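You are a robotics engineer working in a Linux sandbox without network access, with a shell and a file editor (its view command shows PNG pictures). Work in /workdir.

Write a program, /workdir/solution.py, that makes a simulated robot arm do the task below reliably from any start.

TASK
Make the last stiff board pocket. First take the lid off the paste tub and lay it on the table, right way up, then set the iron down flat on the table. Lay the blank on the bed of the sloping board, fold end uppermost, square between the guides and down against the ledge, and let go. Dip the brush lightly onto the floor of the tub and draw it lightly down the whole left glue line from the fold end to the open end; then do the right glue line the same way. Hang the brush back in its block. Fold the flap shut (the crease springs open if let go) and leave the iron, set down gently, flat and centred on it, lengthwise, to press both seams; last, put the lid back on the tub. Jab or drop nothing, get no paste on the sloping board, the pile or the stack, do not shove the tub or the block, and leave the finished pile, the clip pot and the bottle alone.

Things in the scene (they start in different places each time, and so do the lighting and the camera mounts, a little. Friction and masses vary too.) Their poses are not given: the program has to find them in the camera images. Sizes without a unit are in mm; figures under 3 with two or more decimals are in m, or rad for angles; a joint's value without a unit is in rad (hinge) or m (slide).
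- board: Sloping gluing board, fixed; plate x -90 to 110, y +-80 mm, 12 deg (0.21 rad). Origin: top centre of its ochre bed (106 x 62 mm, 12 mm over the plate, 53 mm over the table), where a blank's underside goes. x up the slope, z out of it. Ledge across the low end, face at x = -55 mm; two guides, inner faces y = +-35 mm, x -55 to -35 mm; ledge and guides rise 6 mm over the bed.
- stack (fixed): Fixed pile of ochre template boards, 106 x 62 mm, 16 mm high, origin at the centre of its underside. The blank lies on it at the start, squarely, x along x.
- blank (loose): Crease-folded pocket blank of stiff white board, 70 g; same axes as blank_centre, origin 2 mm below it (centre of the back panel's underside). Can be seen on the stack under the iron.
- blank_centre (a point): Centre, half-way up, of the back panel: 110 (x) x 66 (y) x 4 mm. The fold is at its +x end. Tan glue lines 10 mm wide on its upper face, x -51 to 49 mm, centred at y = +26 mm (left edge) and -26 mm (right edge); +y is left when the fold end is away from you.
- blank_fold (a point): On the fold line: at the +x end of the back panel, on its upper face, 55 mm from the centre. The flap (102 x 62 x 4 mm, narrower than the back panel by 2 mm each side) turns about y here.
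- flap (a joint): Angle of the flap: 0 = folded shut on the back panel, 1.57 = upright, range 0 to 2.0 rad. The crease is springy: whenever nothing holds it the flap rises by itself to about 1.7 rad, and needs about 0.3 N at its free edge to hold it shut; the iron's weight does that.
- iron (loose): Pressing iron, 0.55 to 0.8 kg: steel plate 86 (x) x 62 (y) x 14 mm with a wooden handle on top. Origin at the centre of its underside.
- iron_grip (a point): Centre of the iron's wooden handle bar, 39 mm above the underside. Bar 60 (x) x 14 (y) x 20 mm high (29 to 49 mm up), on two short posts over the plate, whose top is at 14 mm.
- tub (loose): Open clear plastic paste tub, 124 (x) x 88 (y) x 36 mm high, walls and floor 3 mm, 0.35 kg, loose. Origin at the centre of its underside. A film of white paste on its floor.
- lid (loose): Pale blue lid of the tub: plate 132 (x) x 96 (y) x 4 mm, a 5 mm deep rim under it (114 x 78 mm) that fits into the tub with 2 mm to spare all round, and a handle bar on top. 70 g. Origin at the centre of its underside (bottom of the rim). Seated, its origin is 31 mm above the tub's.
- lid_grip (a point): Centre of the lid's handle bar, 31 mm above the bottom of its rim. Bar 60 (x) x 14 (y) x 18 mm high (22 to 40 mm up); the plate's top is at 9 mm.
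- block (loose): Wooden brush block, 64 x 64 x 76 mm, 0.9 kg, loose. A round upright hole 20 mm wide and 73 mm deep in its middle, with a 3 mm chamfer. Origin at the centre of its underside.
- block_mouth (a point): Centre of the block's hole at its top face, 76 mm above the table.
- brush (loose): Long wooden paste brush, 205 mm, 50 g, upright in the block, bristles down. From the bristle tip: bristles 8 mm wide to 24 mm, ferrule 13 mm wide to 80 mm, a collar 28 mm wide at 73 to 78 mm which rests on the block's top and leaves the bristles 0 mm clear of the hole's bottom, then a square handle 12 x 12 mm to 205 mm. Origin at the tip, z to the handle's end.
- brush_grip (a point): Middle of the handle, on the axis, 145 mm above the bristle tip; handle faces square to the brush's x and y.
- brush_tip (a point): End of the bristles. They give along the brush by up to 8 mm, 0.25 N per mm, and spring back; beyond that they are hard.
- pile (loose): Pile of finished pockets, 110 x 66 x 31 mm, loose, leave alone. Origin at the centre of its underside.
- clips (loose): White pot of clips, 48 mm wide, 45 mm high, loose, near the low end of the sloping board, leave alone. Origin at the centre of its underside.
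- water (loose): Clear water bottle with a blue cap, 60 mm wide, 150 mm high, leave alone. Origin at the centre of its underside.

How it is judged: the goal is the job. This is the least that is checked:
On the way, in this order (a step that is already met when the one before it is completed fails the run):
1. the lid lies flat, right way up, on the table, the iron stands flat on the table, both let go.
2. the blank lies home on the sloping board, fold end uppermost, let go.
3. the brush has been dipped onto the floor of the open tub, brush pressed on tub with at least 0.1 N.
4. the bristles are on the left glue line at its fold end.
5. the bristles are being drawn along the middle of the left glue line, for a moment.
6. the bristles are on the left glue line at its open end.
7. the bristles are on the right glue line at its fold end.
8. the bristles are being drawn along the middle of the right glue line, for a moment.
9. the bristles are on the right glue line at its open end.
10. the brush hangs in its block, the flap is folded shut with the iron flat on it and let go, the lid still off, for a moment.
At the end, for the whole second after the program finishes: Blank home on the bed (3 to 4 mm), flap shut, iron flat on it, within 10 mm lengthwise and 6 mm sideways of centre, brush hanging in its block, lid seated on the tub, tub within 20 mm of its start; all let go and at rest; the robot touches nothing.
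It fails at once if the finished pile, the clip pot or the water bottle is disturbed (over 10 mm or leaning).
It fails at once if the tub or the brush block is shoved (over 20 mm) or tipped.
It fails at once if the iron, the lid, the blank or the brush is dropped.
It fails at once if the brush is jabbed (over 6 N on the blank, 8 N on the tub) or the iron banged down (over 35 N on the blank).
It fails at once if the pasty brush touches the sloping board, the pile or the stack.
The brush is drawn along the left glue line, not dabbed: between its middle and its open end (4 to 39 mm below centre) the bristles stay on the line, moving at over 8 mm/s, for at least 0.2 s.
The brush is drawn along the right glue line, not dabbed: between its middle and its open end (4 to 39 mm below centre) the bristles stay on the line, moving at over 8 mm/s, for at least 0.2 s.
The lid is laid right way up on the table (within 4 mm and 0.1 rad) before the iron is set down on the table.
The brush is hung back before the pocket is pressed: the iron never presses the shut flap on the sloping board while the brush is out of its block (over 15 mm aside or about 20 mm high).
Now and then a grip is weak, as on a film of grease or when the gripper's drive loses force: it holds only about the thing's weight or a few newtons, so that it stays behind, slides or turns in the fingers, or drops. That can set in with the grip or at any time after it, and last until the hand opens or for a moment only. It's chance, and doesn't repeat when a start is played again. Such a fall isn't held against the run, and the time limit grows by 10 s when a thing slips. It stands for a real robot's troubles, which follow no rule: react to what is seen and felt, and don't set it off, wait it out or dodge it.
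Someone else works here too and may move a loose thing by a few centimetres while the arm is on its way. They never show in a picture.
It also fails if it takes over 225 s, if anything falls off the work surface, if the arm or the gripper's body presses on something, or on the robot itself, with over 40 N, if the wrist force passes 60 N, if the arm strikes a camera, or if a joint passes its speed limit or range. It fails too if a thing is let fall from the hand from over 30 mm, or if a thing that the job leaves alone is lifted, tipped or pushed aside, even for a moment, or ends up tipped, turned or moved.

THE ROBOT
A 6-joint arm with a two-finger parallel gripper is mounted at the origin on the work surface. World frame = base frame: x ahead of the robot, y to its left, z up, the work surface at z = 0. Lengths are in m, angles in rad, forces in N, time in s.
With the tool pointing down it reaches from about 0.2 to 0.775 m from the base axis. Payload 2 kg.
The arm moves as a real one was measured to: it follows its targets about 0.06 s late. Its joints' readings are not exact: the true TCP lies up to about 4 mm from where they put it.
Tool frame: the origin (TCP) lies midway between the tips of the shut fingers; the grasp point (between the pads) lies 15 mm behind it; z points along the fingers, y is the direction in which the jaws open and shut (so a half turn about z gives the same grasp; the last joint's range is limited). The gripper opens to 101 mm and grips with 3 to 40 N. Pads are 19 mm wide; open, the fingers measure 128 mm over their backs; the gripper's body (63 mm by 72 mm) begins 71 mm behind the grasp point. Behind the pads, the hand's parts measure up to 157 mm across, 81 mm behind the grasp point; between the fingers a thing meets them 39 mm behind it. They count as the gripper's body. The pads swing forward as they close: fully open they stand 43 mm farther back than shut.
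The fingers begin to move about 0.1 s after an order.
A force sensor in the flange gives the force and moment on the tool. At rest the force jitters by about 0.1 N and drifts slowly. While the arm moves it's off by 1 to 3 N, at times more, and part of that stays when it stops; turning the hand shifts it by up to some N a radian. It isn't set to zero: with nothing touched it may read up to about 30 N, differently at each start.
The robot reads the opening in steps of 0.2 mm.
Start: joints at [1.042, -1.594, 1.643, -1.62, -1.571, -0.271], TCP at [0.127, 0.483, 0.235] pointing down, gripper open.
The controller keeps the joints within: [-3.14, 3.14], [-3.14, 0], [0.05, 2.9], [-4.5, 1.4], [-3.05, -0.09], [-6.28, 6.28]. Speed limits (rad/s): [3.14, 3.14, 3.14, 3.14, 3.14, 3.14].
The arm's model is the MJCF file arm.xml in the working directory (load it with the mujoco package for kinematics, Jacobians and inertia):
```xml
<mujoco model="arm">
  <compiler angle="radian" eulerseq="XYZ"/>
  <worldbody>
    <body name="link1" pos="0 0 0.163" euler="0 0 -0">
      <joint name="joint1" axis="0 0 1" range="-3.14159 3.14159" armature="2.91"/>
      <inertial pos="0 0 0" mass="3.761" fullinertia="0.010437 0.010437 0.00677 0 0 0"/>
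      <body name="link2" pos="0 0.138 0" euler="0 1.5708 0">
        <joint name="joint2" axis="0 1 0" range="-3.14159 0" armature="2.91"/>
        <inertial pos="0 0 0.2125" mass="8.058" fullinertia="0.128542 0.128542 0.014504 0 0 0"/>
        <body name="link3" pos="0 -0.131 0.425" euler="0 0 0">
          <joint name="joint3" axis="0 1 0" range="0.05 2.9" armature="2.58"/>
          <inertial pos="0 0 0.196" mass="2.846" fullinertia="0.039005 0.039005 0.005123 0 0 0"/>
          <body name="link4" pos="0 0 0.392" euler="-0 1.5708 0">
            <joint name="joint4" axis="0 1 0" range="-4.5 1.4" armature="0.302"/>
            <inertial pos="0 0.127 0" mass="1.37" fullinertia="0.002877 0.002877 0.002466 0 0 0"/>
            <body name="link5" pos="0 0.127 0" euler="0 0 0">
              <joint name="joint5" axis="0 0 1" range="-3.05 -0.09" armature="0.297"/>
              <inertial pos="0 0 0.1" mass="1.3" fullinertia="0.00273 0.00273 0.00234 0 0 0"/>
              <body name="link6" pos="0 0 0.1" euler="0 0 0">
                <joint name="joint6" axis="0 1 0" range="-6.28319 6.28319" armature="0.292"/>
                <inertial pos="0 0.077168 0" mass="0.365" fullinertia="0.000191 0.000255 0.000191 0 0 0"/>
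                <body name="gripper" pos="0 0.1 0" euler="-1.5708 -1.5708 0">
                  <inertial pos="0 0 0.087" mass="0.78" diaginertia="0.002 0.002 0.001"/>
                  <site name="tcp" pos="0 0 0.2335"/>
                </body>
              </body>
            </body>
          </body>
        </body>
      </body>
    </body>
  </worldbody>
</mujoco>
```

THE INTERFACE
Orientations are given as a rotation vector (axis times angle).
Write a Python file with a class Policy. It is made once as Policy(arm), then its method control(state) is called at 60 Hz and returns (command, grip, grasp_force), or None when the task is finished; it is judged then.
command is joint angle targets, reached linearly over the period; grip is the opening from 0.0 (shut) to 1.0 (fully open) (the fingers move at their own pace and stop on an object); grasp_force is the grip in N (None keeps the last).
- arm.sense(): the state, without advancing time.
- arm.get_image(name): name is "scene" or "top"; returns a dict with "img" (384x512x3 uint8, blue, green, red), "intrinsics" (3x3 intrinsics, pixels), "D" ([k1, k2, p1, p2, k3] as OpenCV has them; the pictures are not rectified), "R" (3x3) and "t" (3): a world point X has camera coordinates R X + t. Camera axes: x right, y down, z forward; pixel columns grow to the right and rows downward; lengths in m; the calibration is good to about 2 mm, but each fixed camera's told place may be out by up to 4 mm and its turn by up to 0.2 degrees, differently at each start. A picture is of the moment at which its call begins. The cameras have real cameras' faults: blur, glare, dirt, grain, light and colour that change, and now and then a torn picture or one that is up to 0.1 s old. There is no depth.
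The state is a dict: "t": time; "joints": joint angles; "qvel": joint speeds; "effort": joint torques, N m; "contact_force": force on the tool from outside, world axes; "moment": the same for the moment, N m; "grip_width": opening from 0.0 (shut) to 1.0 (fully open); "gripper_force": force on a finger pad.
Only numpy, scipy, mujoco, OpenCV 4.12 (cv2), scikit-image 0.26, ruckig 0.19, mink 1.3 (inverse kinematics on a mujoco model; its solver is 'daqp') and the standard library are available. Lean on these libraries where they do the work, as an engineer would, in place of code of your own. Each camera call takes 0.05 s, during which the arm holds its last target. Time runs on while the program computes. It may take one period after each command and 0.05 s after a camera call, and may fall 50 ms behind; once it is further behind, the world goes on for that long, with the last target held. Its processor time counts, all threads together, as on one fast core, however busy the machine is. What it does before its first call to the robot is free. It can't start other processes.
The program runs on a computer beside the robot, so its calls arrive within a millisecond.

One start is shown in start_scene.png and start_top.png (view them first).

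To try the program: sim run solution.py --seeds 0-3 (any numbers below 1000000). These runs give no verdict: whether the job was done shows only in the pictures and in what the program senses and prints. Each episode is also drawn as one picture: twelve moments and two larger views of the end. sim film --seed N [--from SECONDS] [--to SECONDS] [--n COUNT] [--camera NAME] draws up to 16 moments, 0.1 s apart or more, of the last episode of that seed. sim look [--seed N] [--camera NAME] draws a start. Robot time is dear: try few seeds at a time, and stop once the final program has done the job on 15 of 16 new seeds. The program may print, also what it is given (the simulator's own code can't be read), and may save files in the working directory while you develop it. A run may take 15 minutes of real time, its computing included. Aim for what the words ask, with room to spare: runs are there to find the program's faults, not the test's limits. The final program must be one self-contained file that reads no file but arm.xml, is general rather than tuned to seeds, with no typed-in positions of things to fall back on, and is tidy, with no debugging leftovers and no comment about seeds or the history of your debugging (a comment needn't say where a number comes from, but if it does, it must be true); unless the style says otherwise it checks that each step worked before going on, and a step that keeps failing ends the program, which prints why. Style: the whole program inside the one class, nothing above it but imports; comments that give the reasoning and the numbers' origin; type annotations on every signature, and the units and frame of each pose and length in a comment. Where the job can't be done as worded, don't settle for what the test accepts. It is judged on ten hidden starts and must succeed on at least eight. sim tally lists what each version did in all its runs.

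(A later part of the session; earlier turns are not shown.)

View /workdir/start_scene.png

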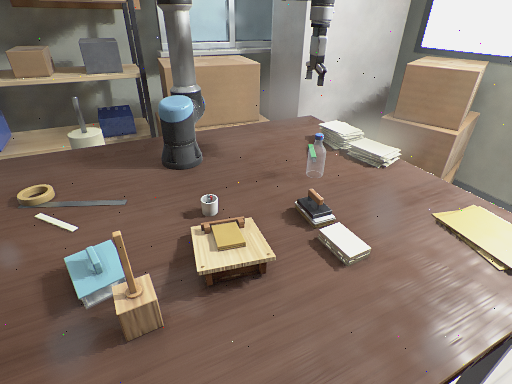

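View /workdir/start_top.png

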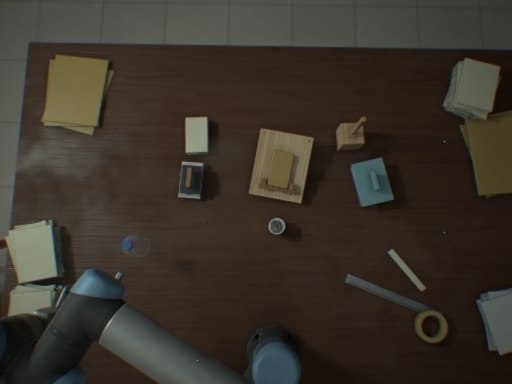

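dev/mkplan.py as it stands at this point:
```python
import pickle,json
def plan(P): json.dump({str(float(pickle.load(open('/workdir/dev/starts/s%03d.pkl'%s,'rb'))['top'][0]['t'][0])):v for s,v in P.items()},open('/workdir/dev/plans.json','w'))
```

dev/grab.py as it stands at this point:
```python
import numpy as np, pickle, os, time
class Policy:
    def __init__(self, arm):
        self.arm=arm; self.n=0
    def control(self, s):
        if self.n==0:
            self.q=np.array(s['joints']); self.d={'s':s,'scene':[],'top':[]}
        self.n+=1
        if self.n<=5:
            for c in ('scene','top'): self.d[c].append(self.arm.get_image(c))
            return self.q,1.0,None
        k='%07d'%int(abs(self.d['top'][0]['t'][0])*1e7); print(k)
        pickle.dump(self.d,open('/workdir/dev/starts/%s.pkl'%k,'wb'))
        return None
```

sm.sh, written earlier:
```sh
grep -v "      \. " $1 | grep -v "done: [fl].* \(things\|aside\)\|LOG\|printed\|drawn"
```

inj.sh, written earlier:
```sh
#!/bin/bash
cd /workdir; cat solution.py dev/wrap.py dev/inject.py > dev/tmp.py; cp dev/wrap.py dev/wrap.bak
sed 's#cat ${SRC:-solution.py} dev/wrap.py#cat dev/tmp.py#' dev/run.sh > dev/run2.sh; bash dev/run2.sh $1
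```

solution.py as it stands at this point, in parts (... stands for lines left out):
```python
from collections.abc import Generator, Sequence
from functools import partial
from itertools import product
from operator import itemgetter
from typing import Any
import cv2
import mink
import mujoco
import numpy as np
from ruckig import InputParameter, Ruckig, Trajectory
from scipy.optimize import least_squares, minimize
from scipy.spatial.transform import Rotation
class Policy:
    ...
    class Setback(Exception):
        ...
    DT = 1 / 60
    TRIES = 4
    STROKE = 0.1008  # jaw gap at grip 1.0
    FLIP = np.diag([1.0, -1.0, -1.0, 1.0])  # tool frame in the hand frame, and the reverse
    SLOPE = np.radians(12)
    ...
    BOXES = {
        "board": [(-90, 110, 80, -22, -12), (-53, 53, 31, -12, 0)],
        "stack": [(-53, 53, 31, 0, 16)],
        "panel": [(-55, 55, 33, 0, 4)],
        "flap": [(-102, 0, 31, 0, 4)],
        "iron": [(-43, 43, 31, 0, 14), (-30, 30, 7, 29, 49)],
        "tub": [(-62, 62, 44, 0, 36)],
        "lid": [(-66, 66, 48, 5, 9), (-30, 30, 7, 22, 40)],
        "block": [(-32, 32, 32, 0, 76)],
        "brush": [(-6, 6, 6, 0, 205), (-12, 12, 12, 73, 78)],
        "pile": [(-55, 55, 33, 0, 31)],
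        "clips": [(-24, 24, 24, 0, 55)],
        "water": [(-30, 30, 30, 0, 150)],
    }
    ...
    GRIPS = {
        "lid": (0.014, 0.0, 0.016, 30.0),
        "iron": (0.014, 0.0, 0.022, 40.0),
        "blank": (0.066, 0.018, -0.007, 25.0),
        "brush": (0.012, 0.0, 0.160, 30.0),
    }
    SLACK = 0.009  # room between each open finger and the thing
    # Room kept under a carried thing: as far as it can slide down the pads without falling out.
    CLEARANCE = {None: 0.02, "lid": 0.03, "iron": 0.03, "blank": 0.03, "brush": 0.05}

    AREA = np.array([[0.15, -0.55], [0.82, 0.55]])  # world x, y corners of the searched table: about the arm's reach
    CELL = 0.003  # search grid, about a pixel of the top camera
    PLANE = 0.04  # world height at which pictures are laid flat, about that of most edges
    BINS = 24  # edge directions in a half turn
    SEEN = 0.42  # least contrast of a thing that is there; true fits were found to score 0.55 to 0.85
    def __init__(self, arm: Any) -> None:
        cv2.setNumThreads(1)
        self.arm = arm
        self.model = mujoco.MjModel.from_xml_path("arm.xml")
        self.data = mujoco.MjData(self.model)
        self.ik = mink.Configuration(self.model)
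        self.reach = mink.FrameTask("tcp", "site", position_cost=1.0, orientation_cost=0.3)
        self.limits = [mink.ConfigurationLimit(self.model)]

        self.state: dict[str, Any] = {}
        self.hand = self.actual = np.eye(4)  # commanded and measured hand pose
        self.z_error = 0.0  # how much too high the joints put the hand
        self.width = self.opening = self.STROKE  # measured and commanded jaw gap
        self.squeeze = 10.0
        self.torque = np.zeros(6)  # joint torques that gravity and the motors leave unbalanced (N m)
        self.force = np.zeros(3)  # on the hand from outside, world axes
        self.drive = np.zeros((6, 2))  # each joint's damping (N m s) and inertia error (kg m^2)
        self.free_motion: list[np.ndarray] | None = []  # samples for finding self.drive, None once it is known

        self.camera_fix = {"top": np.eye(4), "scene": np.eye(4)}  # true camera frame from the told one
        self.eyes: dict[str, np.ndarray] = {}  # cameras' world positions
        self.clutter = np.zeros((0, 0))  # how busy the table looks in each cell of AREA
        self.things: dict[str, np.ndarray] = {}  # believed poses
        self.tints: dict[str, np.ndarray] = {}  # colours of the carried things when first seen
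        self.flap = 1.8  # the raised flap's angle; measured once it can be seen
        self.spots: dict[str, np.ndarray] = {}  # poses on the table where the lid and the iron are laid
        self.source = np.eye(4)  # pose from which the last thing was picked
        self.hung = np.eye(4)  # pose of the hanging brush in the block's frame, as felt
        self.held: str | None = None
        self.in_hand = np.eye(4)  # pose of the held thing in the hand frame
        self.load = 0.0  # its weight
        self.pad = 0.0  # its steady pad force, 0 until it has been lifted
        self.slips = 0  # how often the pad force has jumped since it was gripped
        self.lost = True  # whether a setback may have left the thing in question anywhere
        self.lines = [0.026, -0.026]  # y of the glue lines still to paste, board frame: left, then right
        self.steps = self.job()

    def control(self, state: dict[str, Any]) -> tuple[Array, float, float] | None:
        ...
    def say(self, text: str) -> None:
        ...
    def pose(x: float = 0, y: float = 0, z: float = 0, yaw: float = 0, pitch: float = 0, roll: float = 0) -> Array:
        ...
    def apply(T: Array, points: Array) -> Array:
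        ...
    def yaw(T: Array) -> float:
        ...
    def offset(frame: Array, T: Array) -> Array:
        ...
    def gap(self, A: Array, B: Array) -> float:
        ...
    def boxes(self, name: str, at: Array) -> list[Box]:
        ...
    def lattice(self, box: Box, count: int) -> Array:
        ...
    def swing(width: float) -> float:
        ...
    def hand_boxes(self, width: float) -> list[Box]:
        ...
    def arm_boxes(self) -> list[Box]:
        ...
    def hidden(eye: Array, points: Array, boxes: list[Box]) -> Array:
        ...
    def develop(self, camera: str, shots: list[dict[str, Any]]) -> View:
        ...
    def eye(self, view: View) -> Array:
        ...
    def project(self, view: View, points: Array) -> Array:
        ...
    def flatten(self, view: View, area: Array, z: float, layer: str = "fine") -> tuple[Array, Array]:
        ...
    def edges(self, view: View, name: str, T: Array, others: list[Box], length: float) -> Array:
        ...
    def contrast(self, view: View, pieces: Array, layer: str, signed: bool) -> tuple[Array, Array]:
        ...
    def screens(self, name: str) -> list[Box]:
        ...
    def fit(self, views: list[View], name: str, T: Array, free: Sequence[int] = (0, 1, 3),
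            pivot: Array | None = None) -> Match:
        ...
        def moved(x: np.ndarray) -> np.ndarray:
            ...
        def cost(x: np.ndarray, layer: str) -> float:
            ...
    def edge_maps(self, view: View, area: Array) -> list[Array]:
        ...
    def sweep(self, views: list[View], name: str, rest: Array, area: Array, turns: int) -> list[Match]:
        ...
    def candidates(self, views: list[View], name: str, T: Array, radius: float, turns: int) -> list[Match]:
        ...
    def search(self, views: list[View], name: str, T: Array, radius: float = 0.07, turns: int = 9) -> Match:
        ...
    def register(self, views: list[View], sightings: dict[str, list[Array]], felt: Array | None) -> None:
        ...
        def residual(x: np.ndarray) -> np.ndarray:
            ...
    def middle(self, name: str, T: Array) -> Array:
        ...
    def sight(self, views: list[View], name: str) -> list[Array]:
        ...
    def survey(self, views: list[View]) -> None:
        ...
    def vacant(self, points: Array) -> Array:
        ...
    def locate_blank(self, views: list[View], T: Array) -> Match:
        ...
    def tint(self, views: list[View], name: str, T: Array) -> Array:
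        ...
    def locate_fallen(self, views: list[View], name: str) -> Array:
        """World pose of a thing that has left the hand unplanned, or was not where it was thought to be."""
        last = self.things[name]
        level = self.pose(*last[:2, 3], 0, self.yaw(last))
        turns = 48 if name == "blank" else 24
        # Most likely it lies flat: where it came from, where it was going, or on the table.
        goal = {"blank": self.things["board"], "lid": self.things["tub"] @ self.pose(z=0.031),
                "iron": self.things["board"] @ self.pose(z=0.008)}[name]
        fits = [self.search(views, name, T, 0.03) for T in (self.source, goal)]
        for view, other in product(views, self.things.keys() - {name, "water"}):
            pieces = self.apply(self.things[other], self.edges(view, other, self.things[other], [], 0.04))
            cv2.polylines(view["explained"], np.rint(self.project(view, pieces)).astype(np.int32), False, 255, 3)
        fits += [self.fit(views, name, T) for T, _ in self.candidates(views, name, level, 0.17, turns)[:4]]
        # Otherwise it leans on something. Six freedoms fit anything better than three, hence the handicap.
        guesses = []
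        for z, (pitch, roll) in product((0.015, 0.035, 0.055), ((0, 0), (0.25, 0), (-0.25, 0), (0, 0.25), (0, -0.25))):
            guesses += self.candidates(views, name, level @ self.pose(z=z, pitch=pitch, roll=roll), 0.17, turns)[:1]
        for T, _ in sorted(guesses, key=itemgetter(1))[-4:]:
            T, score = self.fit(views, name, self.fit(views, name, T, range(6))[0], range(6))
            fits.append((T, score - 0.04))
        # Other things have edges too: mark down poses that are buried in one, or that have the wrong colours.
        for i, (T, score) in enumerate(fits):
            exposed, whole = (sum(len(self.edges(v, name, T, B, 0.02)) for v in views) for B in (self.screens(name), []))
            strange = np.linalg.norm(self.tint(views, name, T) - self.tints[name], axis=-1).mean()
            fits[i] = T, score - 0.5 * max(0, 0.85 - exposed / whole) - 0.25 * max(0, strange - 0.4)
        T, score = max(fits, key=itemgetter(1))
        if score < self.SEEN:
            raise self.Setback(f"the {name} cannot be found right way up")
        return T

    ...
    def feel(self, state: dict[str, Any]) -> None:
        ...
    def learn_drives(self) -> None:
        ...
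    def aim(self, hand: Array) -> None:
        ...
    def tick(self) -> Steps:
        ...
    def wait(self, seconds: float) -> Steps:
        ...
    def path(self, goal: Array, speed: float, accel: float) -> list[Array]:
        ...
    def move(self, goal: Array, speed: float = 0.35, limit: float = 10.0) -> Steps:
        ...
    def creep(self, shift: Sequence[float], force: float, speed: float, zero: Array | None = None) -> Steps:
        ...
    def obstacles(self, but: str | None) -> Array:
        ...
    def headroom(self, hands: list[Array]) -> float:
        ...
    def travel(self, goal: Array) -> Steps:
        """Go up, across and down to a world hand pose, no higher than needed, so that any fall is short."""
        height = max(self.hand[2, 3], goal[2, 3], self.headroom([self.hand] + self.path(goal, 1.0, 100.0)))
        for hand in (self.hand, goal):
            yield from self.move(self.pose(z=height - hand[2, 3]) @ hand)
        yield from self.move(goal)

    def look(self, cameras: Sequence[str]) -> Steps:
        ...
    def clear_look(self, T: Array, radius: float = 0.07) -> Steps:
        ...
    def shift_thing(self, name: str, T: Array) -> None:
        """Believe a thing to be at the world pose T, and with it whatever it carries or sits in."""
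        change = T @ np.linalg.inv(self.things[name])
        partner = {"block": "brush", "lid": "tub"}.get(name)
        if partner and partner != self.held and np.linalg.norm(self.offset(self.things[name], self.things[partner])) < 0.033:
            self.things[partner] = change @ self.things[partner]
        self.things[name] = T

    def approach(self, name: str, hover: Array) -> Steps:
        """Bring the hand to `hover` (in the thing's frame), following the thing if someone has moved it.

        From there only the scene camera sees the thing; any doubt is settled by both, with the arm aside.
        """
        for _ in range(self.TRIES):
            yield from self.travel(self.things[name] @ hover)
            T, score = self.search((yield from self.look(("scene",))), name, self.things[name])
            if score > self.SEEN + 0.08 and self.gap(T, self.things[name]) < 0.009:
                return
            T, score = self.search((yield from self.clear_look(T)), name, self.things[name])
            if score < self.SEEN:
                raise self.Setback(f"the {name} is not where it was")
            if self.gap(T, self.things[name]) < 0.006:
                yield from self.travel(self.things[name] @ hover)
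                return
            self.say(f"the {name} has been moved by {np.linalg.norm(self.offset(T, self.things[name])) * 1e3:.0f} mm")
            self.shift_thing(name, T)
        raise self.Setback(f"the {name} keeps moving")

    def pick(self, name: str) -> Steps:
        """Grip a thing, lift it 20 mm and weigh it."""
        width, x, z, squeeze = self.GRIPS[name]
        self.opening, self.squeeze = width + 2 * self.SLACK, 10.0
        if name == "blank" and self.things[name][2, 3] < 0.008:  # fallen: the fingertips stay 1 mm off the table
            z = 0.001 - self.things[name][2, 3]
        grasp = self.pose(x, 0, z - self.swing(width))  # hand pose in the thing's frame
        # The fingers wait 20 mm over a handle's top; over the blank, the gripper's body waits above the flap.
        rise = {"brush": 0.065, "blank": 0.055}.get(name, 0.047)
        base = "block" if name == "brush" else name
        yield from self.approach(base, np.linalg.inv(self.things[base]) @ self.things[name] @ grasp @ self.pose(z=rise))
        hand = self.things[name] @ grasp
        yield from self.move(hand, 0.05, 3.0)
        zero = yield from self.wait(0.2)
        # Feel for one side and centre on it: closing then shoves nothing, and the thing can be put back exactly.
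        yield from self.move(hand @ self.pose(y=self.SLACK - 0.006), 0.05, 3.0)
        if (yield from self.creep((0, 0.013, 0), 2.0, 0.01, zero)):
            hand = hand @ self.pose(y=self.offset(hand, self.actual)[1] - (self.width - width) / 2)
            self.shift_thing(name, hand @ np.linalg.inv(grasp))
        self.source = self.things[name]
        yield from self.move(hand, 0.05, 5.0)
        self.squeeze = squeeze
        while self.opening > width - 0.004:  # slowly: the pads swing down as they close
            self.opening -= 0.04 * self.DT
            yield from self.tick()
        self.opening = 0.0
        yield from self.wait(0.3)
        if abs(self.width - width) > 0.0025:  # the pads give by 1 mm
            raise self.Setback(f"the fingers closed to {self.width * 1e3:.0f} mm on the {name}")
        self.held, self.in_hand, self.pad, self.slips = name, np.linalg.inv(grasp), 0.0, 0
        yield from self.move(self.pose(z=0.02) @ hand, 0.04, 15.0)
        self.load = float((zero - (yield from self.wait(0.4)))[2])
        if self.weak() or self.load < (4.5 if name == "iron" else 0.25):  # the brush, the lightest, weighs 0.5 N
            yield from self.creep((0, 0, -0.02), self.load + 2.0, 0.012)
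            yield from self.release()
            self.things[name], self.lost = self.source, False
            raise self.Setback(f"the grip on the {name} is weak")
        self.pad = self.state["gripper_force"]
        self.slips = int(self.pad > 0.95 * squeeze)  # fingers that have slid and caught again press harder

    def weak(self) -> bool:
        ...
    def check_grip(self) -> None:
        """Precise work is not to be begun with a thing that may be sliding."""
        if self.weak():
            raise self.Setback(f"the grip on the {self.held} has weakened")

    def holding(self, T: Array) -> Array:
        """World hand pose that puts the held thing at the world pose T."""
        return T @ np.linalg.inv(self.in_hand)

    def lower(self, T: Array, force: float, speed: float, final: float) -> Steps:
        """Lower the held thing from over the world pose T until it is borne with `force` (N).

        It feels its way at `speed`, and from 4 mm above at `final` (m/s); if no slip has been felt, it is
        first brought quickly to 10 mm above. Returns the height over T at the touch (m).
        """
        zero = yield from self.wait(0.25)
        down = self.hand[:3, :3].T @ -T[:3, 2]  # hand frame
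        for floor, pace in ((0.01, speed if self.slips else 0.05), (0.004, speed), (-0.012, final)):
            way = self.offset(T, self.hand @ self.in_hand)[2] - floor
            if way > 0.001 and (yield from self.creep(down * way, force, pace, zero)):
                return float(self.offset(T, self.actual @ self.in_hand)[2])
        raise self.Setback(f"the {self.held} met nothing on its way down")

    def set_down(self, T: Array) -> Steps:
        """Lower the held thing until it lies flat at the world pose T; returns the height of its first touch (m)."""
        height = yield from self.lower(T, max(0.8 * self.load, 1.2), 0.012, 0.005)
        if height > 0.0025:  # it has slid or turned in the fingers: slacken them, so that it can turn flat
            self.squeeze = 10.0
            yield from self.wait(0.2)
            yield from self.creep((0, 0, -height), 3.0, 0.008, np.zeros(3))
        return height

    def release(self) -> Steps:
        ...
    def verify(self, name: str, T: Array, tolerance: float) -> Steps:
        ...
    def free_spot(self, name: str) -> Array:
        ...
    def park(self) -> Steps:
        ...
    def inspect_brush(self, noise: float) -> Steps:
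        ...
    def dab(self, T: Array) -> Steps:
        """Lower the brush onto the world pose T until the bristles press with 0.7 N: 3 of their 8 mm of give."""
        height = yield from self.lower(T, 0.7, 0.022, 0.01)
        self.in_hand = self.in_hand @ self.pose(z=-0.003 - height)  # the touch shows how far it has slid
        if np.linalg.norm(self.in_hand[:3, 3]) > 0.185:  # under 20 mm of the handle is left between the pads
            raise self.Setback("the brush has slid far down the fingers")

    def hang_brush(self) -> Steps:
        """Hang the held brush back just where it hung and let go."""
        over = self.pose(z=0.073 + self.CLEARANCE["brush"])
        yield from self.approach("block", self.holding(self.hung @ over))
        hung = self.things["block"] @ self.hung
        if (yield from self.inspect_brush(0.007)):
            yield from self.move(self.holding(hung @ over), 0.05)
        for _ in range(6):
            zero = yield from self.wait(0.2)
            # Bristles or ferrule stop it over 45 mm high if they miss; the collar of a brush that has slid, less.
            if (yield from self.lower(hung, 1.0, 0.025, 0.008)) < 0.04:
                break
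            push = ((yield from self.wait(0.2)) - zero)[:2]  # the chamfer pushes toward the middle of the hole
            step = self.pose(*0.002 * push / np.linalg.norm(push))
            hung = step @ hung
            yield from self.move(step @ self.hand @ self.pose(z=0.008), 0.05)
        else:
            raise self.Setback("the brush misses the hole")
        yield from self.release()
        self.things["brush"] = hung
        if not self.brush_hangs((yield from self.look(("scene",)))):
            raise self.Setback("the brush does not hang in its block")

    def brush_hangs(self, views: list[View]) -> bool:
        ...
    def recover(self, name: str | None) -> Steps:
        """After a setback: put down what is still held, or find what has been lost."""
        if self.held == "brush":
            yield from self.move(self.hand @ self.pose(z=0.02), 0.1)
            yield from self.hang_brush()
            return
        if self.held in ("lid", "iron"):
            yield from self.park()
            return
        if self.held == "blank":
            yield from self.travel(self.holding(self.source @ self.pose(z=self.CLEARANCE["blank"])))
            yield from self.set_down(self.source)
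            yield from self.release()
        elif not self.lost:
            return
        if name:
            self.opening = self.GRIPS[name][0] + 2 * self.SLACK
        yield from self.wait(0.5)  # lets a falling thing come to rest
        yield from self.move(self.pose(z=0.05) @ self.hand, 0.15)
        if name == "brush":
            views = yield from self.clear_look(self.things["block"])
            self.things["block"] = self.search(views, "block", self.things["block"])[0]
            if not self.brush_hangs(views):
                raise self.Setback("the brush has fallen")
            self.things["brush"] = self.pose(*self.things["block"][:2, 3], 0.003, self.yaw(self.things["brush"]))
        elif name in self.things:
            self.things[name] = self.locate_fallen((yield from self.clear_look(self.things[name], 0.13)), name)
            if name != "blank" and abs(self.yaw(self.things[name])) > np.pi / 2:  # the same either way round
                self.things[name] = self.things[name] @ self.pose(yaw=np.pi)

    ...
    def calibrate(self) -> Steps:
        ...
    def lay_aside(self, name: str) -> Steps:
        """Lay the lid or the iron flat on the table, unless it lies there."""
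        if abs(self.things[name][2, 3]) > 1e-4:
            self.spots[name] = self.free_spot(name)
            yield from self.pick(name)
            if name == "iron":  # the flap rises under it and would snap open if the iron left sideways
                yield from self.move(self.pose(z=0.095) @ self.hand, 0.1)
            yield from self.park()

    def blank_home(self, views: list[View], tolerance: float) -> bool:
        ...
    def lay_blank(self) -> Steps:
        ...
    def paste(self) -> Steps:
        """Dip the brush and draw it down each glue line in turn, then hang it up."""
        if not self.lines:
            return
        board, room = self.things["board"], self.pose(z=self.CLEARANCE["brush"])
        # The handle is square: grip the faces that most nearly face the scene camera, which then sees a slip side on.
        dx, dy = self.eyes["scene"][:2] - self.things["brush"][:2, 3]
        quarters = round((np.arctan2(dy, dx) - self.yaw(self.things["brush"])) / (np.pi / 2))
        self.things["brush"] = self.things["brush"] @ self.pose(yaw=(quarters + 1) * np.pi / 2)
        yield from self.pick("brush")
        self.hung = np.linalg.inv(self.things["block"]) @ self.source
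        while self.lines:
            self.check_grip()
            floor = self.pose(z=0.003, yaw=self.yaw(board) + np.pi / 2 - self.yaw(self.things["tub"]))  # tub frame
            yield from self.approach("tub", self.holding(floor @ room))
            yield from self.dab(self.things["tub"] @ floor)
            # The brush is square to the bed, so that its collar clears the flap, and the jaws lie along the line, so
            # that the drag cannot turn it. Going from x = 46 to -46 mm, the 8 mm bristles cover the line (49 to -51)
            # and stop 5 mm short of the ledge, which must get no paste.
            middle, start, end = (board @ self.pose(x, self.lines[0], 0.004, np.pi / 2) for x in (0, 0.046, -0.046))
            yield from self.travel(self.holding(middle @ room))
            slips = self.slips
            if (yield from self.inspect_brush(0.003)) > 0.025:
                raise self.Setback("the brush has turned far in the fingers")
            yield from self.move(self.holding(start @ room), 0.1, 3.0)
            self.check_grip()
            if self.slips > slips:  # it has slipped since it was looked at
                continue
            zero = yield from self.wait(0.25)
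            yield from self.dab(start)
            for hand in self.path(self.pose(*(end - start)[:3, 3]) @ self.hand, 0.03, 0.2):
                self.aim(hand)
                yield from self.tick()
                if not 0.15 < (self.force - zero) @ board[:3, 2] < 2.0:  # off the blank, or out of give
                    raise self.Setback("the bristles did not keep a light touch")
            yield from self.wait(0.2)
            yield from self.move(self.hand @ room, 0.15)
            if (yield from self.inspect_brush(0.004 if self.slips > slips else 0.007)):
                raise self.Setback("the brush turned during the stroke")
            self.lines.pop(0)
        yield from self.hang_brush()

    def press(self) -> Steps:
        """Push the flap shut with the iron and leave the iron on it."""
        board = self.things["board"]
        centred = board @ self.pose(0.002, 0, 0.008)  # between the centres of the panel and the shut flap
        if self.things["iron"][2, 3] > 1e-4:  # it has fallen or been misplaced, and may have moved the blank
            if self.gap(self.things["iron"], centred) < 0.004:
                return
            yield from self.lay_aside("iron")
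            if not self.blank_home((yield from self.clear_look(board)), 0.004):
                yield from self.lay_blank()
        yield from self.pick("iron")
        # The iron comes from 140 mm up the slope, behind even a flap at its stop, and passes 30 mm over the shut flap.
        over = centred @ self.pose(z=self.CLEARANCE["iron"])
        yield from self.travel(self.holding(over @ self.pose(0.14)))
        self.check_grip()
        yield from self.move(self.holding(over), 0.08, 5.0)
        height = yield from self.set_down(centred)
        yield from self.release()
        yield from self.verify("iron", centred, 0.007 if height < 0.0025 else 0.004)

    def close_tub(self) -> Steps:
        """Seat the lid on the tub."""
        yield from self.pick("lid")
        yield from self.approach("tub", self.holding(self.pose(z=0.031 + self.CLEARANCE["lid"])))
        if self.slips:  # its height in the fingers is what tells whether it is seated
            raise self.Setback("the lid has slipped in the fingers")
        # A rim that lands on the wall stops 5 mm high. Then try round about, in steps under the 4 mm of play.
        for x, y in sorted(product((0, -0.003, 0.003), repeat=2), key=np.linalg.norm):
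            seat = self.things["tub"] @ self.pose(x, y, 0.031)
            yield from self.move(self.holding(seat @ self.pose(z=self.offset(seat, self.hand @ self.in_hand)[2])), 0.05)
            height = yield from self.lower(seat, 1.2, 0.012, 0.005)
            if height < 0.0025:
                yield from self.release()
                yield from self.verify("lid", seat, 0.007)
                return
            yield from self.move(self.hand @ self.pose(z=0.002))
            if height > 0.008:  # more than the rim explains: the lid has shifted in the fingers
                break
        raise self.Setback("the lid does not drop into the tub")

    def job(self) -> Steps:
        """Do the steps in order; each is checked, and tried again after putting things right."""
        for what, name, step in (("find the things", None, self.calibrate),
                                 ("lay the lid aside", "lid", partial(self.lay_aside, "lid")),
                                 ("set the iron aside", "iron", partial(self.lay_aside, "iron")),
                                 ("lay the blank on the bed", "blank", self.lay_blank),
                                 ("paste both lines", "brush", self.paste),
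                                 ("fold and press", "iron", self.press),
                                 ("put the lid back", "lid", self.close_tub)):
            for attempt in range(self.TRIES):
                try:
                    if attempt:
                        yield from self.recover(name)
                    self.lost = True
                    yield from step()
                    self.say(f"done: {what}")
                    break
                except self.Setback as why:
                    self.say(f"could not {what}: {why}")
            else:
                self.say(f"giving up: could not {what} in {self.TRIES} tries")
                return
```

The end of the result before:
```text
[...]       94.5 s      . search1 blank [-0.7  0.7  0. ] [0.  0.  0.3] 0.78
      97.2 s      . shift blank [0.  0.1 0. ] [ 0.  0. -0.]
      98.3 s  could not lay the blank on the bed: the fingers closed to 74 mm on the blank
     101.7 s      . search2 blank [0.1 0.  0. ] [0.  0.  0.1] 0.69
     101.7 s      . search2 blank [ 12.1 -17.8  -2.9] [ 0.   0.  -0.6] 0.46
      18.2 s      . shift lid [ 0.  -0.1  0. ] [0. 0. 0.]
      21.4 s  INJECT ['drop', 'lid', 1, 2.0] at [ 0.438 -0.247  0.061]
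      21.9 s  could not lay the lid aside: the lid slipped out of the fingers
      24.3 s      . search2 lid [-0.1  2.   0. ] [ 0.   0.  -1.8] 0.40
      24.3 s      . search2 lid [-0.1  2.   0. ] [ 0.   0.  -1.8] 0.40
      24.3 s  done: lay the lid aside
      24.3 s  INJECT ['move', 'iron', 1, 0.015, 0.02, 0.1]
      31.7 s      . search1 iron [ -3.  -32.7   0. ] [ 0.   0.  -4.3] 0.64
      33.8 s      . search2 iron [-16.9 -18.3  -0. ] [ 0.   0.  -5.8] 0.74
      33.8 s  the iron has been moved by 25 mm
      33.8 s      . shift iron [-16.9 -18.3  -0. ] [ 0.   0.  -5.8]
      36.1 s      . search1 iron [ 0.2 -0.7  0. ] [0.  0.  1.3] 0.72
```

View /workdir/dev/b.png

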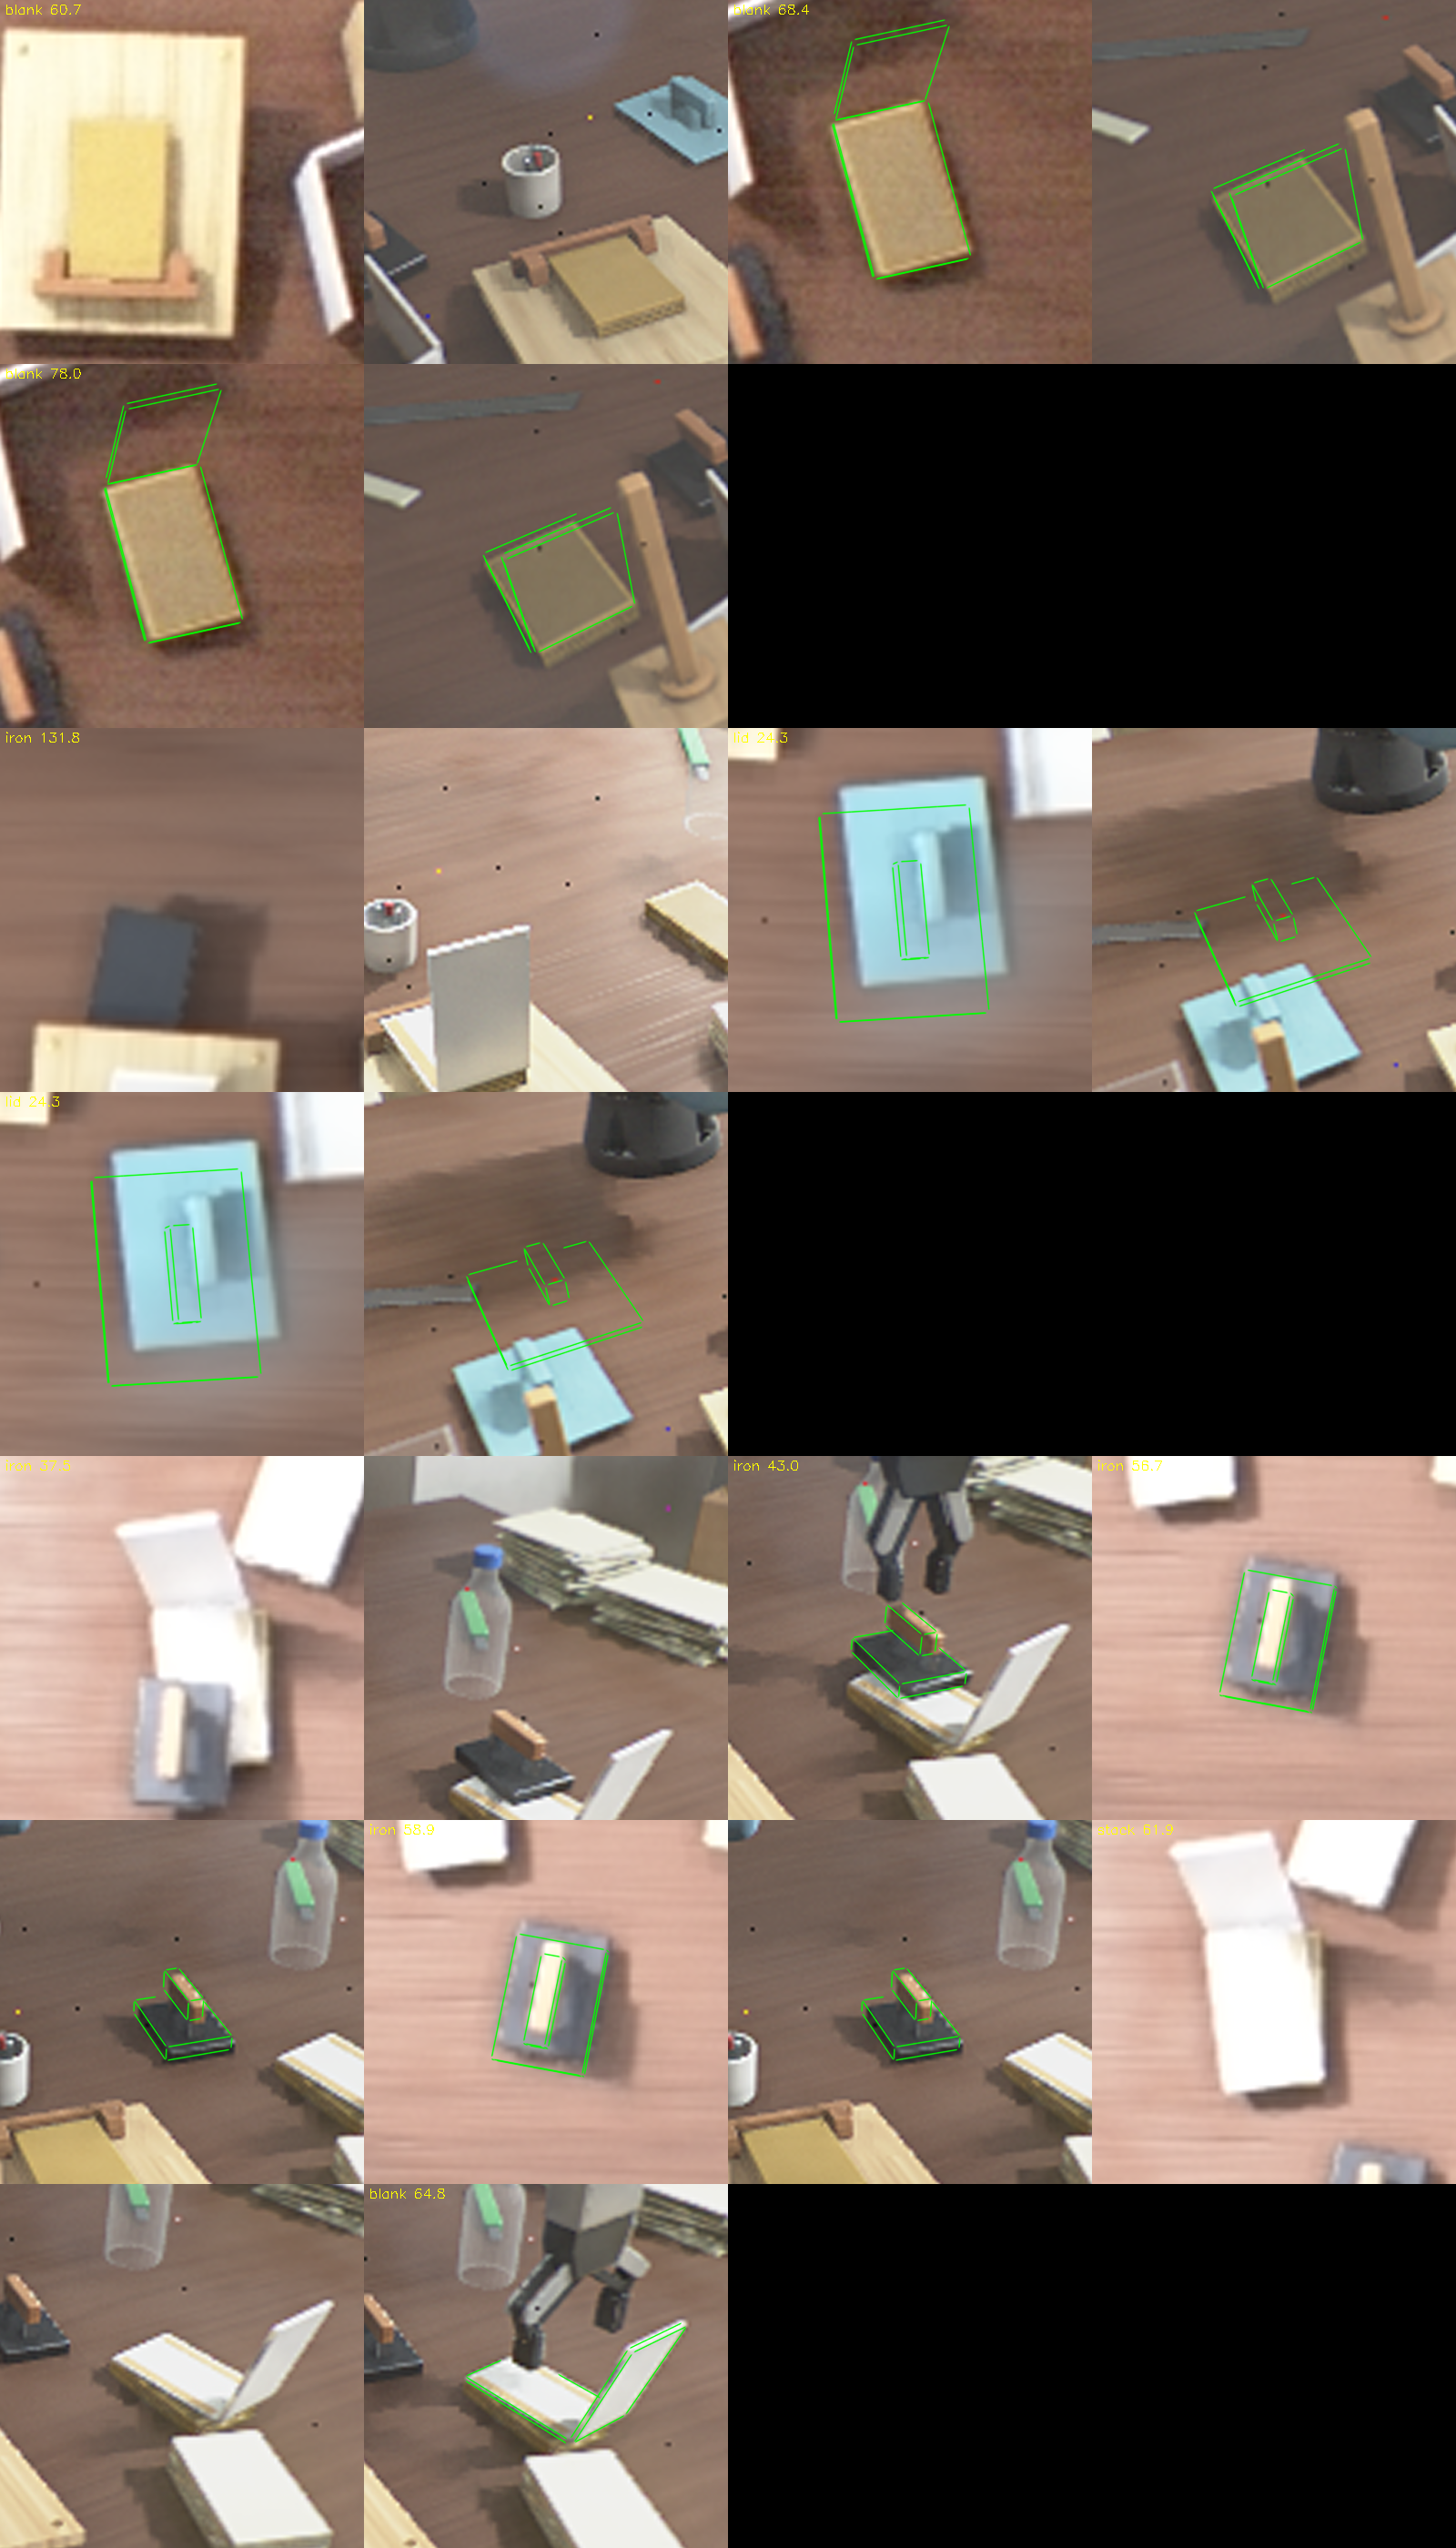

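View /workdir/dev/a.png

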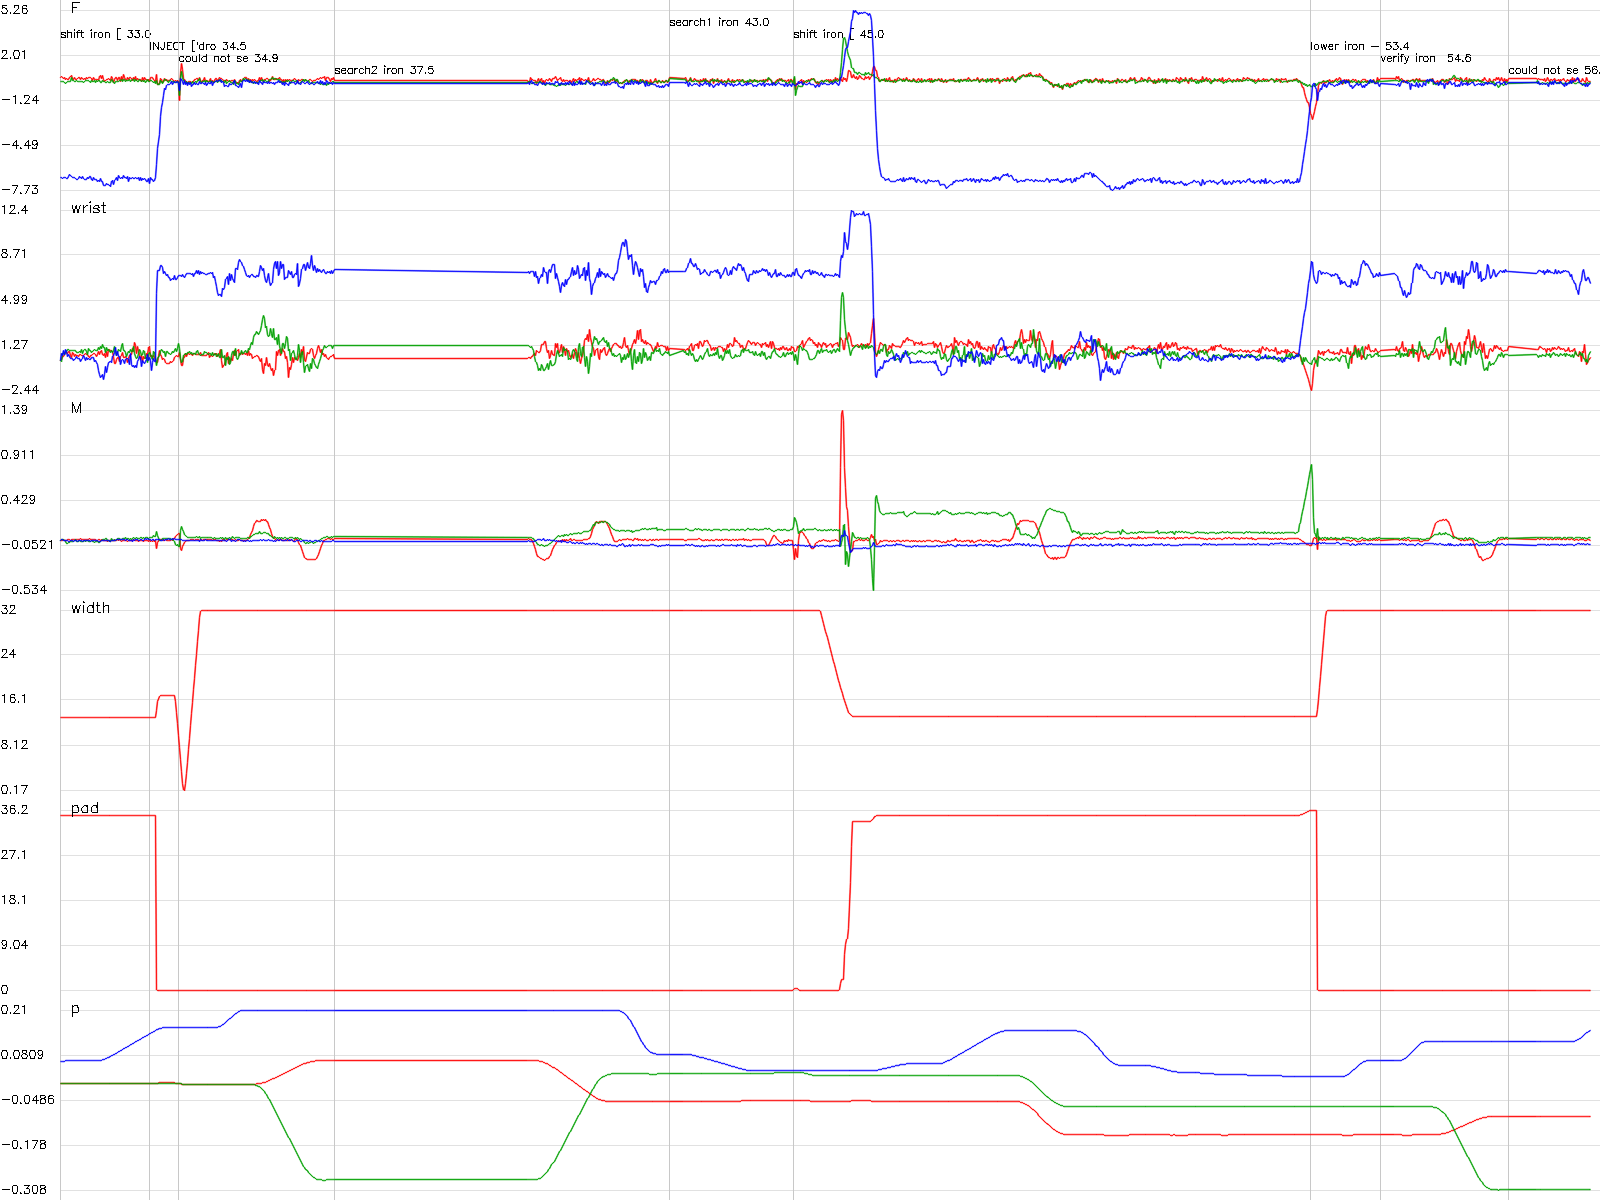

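```bash
cd /workdir; python3 - <<'E'
s=open('solution.py').read()
def rep(a,b):
    global s
    assert s.count(a)==1,(s.count(a),a); s=s.replace(a,b)
def between(a,b,new):
    global s
    i=s.index(a); j=s.index(b,i); s=s[:i]+new+s[j:]
rep('"blank": 0.03, "brush": 0.05}','"blank": 0.02, "brush": 0.05}')
rep('''        self.lines = [''','''        self.mending = False  # whether a setback is being put right
        self.jostled = False  # whether the blank may have been knocked out of square
        self.lines = [''')
rep('''        if name == "blank" and self.things[name][2, 3] < 0.008:  # fallen: the fingertips stay 1 mm off the table
            z = 0.001 - self.things[name][2, 3]
''','''        if name == "blank" and self.jostled:  # it may not overhang: keep the fingertips above what it lies on
            z = 0.001
''')
between('''        self.squeeze = squeeze
        while''','''        self.held, self.in_hand, self.pad''','''        while self.opening > width - 0.004:  # slowly and softly: the pads swing down as they close
            self.opening -= 0.04 * self.DT
            yield from self.tick()
        self.opening = 0.0
        yield from self.wait(0.15)
        if abs(self.width - width) > 0.0025:
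            raise self.Setback(f"the fingers closed to {self.width * 1e3:.0f} mm on the {name}")
        self.squeeze = squeeze
        yield from self.wait(0.3)
''')
rep('''        self.source = self.things[name]
''','''        self.source = self.things[name]
        if self.on_table(name):
            self.spots[name] = self.source
''')
rep('''    def approach(''','''    def on_table(self, name: str) -> bool:
        """Whether a thing is believed to lie flat on the table, to 1 mm and 0.02 rad."""
        return abs(self.things[name][2, 3]) < 0.001 and self.things[name][2, 2] > np.cos(0.02)

    def approach(''')
rep("if abs(self.things[name][2, 3]) > 1e-4:","if not self.on_table(name):")
rep('if self.things["iron"][2, 3] > 1e-4:','if not self.on_table("iron"):')
rep("self.load + 2.0, 0.012)","self.load + 2.0, 0.008)")
rep('''        self.slips = int(self.pad > 0.95 * squeeze)  # fingers that have slid and caught again press harder
''','''        # Fingers that have slid and caught again press harder. So do they on the wide blank, which turns in them
        # so easily that it needs the same care.
        self.slips = int(self.pad > 0.95 * squeeze)
''')
rep('''        """Precise work is not to be begun with a thing that may be sliding."""
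        if self.weak():''','''        """Nothing but putting it down is to be begun with a thing that may be sliding."""
        if self.held and self.weak() and not self.mending:''')
rep('''        for hand in (self.hand, goal):
            yield from self.move(self.pose(z=height - hand[2, 3]) @ hand)
        yield from self.move(goal)
''','''        yield from self.move(self.pose(z=height - self.hand[2, 3]) @ self.hand)
        self.check_grip()
        yield from self.move(self.pose(z=height - goal[2, 3]) @ goal)
        yield from self.move(goal)
''')
rep('''        while self.lines:
            self.check_grip()
''','''        while self.lines:
''')
rep('''                        yield from self.recover(name)
                    self.lost = True
''','''                        self.mending = True
                        yield from self.recover(name)
                    self.mending, self.lost = False, True
''')
rep('''        elif name in self.things:
''','''        elif name in self.things:
            self.jostled |= name != "lid"
''')
rep("self.search(views, name, T, 0.03) for T in (self.source, goal)","self.search(views, name, T, 0.06) for T in (self.source, goal)")
rep('''        if score < self.SEEN:
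            raise self.Setback(f"the {name} cannot''','''        if score < self.SEEN + 0.08:  # the best of so many tries has to be that much better
            raise self.Setback(f"the {name} cannot''')
between('''    def lower(''','''            way = self.offset''','''    def lower(self, T: Array, force: float, speeds: tuple[float, float, float]) -> Steps:
        """Lower the held thing from over the world pose T until it is borne with `force` (N).

        The speeds (m/s) hold down to 10 mm above, to 4 mm above, and for the rest. After a slip the touch may
        come early, so the first is not used. Returns the height over T at the touch (m).
        """
        zero = yield from self.wait(0.25)
        down = self.hand[:3, :3].T @ -T[:3, 2]  # hand frame
        for floor, pace in ((0.01, speeds[1 if self.slips else 0]), (0.004, speeds[1]), (-0.012, speeds[2])):
''')
rep("1.2), 0.012, 0.005)","1.2), (0.05, 0.012, 0.005))")
rep("self.lower(seat, 1.2, 0.012, 0.005)","self.lower(seat, 1.2, (0.05, 0.012, 0.005))")
rep("self.lower(hung, 1.0, 0.025, 0.008)","self.lower(hung, 1.0, (0.035, 0.025, 0.008))")
rep('press with 0.7 N: 3 of their 8 mm of give."""\n        height = yield from self.lower(T, 0.7, 0.022, 0.01)','press with 0.9 N: 3.6 of their 8 mm of give."""\n        height = yield from self.lower(T, 0.9, (0.05, 0.02, 0.01))')
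rep("self.pose(z=-0.003 - height)","self.pose(z=-0.0036 - height)")
rep('''            yield from self.dab(start)
''','''            yield from self.dab(start)
            pressure = []
''')
rep('''                if not 0.15 < (self.force - zero) @ board[:3, 2] < 2.0:  # off the blank, or out of give
''','''                pressure.append((self.force - zero) @ board[:3, 2])
                if np.mean(pressure[-10:]) < 0.2 or pressure[-1] > 2.2:  # off the blank, or past their 2 N of give
''')
open('solution.py','w').write(s)
E
cd dev; python3 - <<'E'
from mkplan import plan
plan({18:[['drop','iron',1,1.9],['move','block',2,.02,.02,.1],['drop','lid',2,2.2]],
      20:[['drop','blank',1,1.7],['move','tub',3,.02,-.02,.05]],
      21:[['move','lid',2,-.02,.02,.1],['drop','iron',2,5.6],['drop','brush',1,1.2]],
      22:[['drop','blank',1,1.3],['drop','iron',2,1.5],['drop','lid',2,3.5]]})
E
bash inj.sh 18,20,21,22 > r4.txt; bash sm.sh r4.txt; cd ..;  sim run dev/grab.py --seeds 24-59 > dev/grab.log; python3 - <<'E'
import re,os
t=open('/workdir/dev/grab.log').read()
for s,k in re.findall(r'seed (\d+): ran.*?printed:\s+(\d+)',t,re.S): os.rename(f'/workdir/dev/starts/{k}.pkl',f'/workdir/dev/starts/s{int(s):03d}.pkl')
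E
```

```text
seed 18: ran (177.89 s, 10.34 s of it while the program computed)
  peaks (forces smoothed over 0.04 s; joint_speed as a share of its limit): {'wrist_N': 9.1, 'joint_speed': 0.67}
      33.6 s  INJECT ['drop', 'iron', 1, 1.9] at [0.509 0.274 0.109]
      34.0 s  could not set the iron aside: the grip on the iron has weakened
      34.0 s  could not set the iron aside: the iron slipped out of the fingers
      36.6 s  done: set the iron aside
      57.5 s  done: lay the blank on the bed
     104.2 s  INJECT ['move', 'block', 2, 0.02, 0.02, 0.1]
     108.3 s  the block has been moved by 28 mm
     117.9 s  done: paste both lines
     134.5 s  done: fold and press
     142.7 s  INJECT ['drop', 'lid', 2, 2.2] at [ 0.402 -0.2    0.061]
     143.2 s  could not put the lid back: the lid slipped out of the fingers
     158.5 s  could not put the lid back: the lid has slipped in the fingers
     176.2 s  done: put the lid back
    wall 325 in control 85 looks 35
seed 20: ran (172.04 s, 9.11 s of it while the program computed)
  peaks (forces smoothed over 0.04 s; joint_speed as a share of its limit): {'wrist_N': 10.11, 'joint_speed': 0.67}
      41.4 s  done: set the iron aside
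      51.1 s  INJECT ['drop', 'blank', 1, 1.7] at [0.48  0.25  0.097]
      51.5 s  could not lay the blank on the bed: the blank slipped out of the fingers
      75.9 s  done: lay the blank on the bed
     132.8 s  done: paste both lines
     149.8 s  done: fold and press
     157.1 s  INJECT ['move', 'tub', 3, 0.02, -0.02, 0.05]
     162.1 s  the tub has been moved by 27 mm
     170.5 s  done: put the lid back
    wall 303 in control 76 looks 31
seed 21: ran (46.04 s, 12.86 s of it while the program computed)
  peaks (forces smoothed over 0.04 s; joint_speed as a share of its limit): {'wrist_N': 8.4, 'joint_speed': 0.34}
      30.6 s  could not set the iron aside: the iron is not where it was
      32.3 s  could not set the iron aside: the iron cannot be found right way up
      37.0 s  could not set the iron aside: the iron cannot be found right way up
      41.7 s  could not set the iron aside: the iron cannot be found right way up
      41.7 s  giving up: could not set the iron aside in 4 tries
    wall 104 in control 52 looks 13
seed 22: ran (46.09 s, 12.49 s of it while the program computed)
  peaks (forces smoothed over 0.04 s; joint_speed as a share of its limit): {'wrist_N': 9.83, 'joint_speed': 0.34}
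      30.7 s  could not set the iron aside: the iron is not where it was
      32.4 s  could not set the iron aside: the iron cannot be found right way up
      37.1 s  could not set the iron aside: the iron cannot be found right way up
      41.6 s  could not set the iron aside: the iron cannot be found right way up
      41.6 s  giving up: could not set the iron aside in 4 tries
    wall 105 in control 50 looks 13
4 run
```

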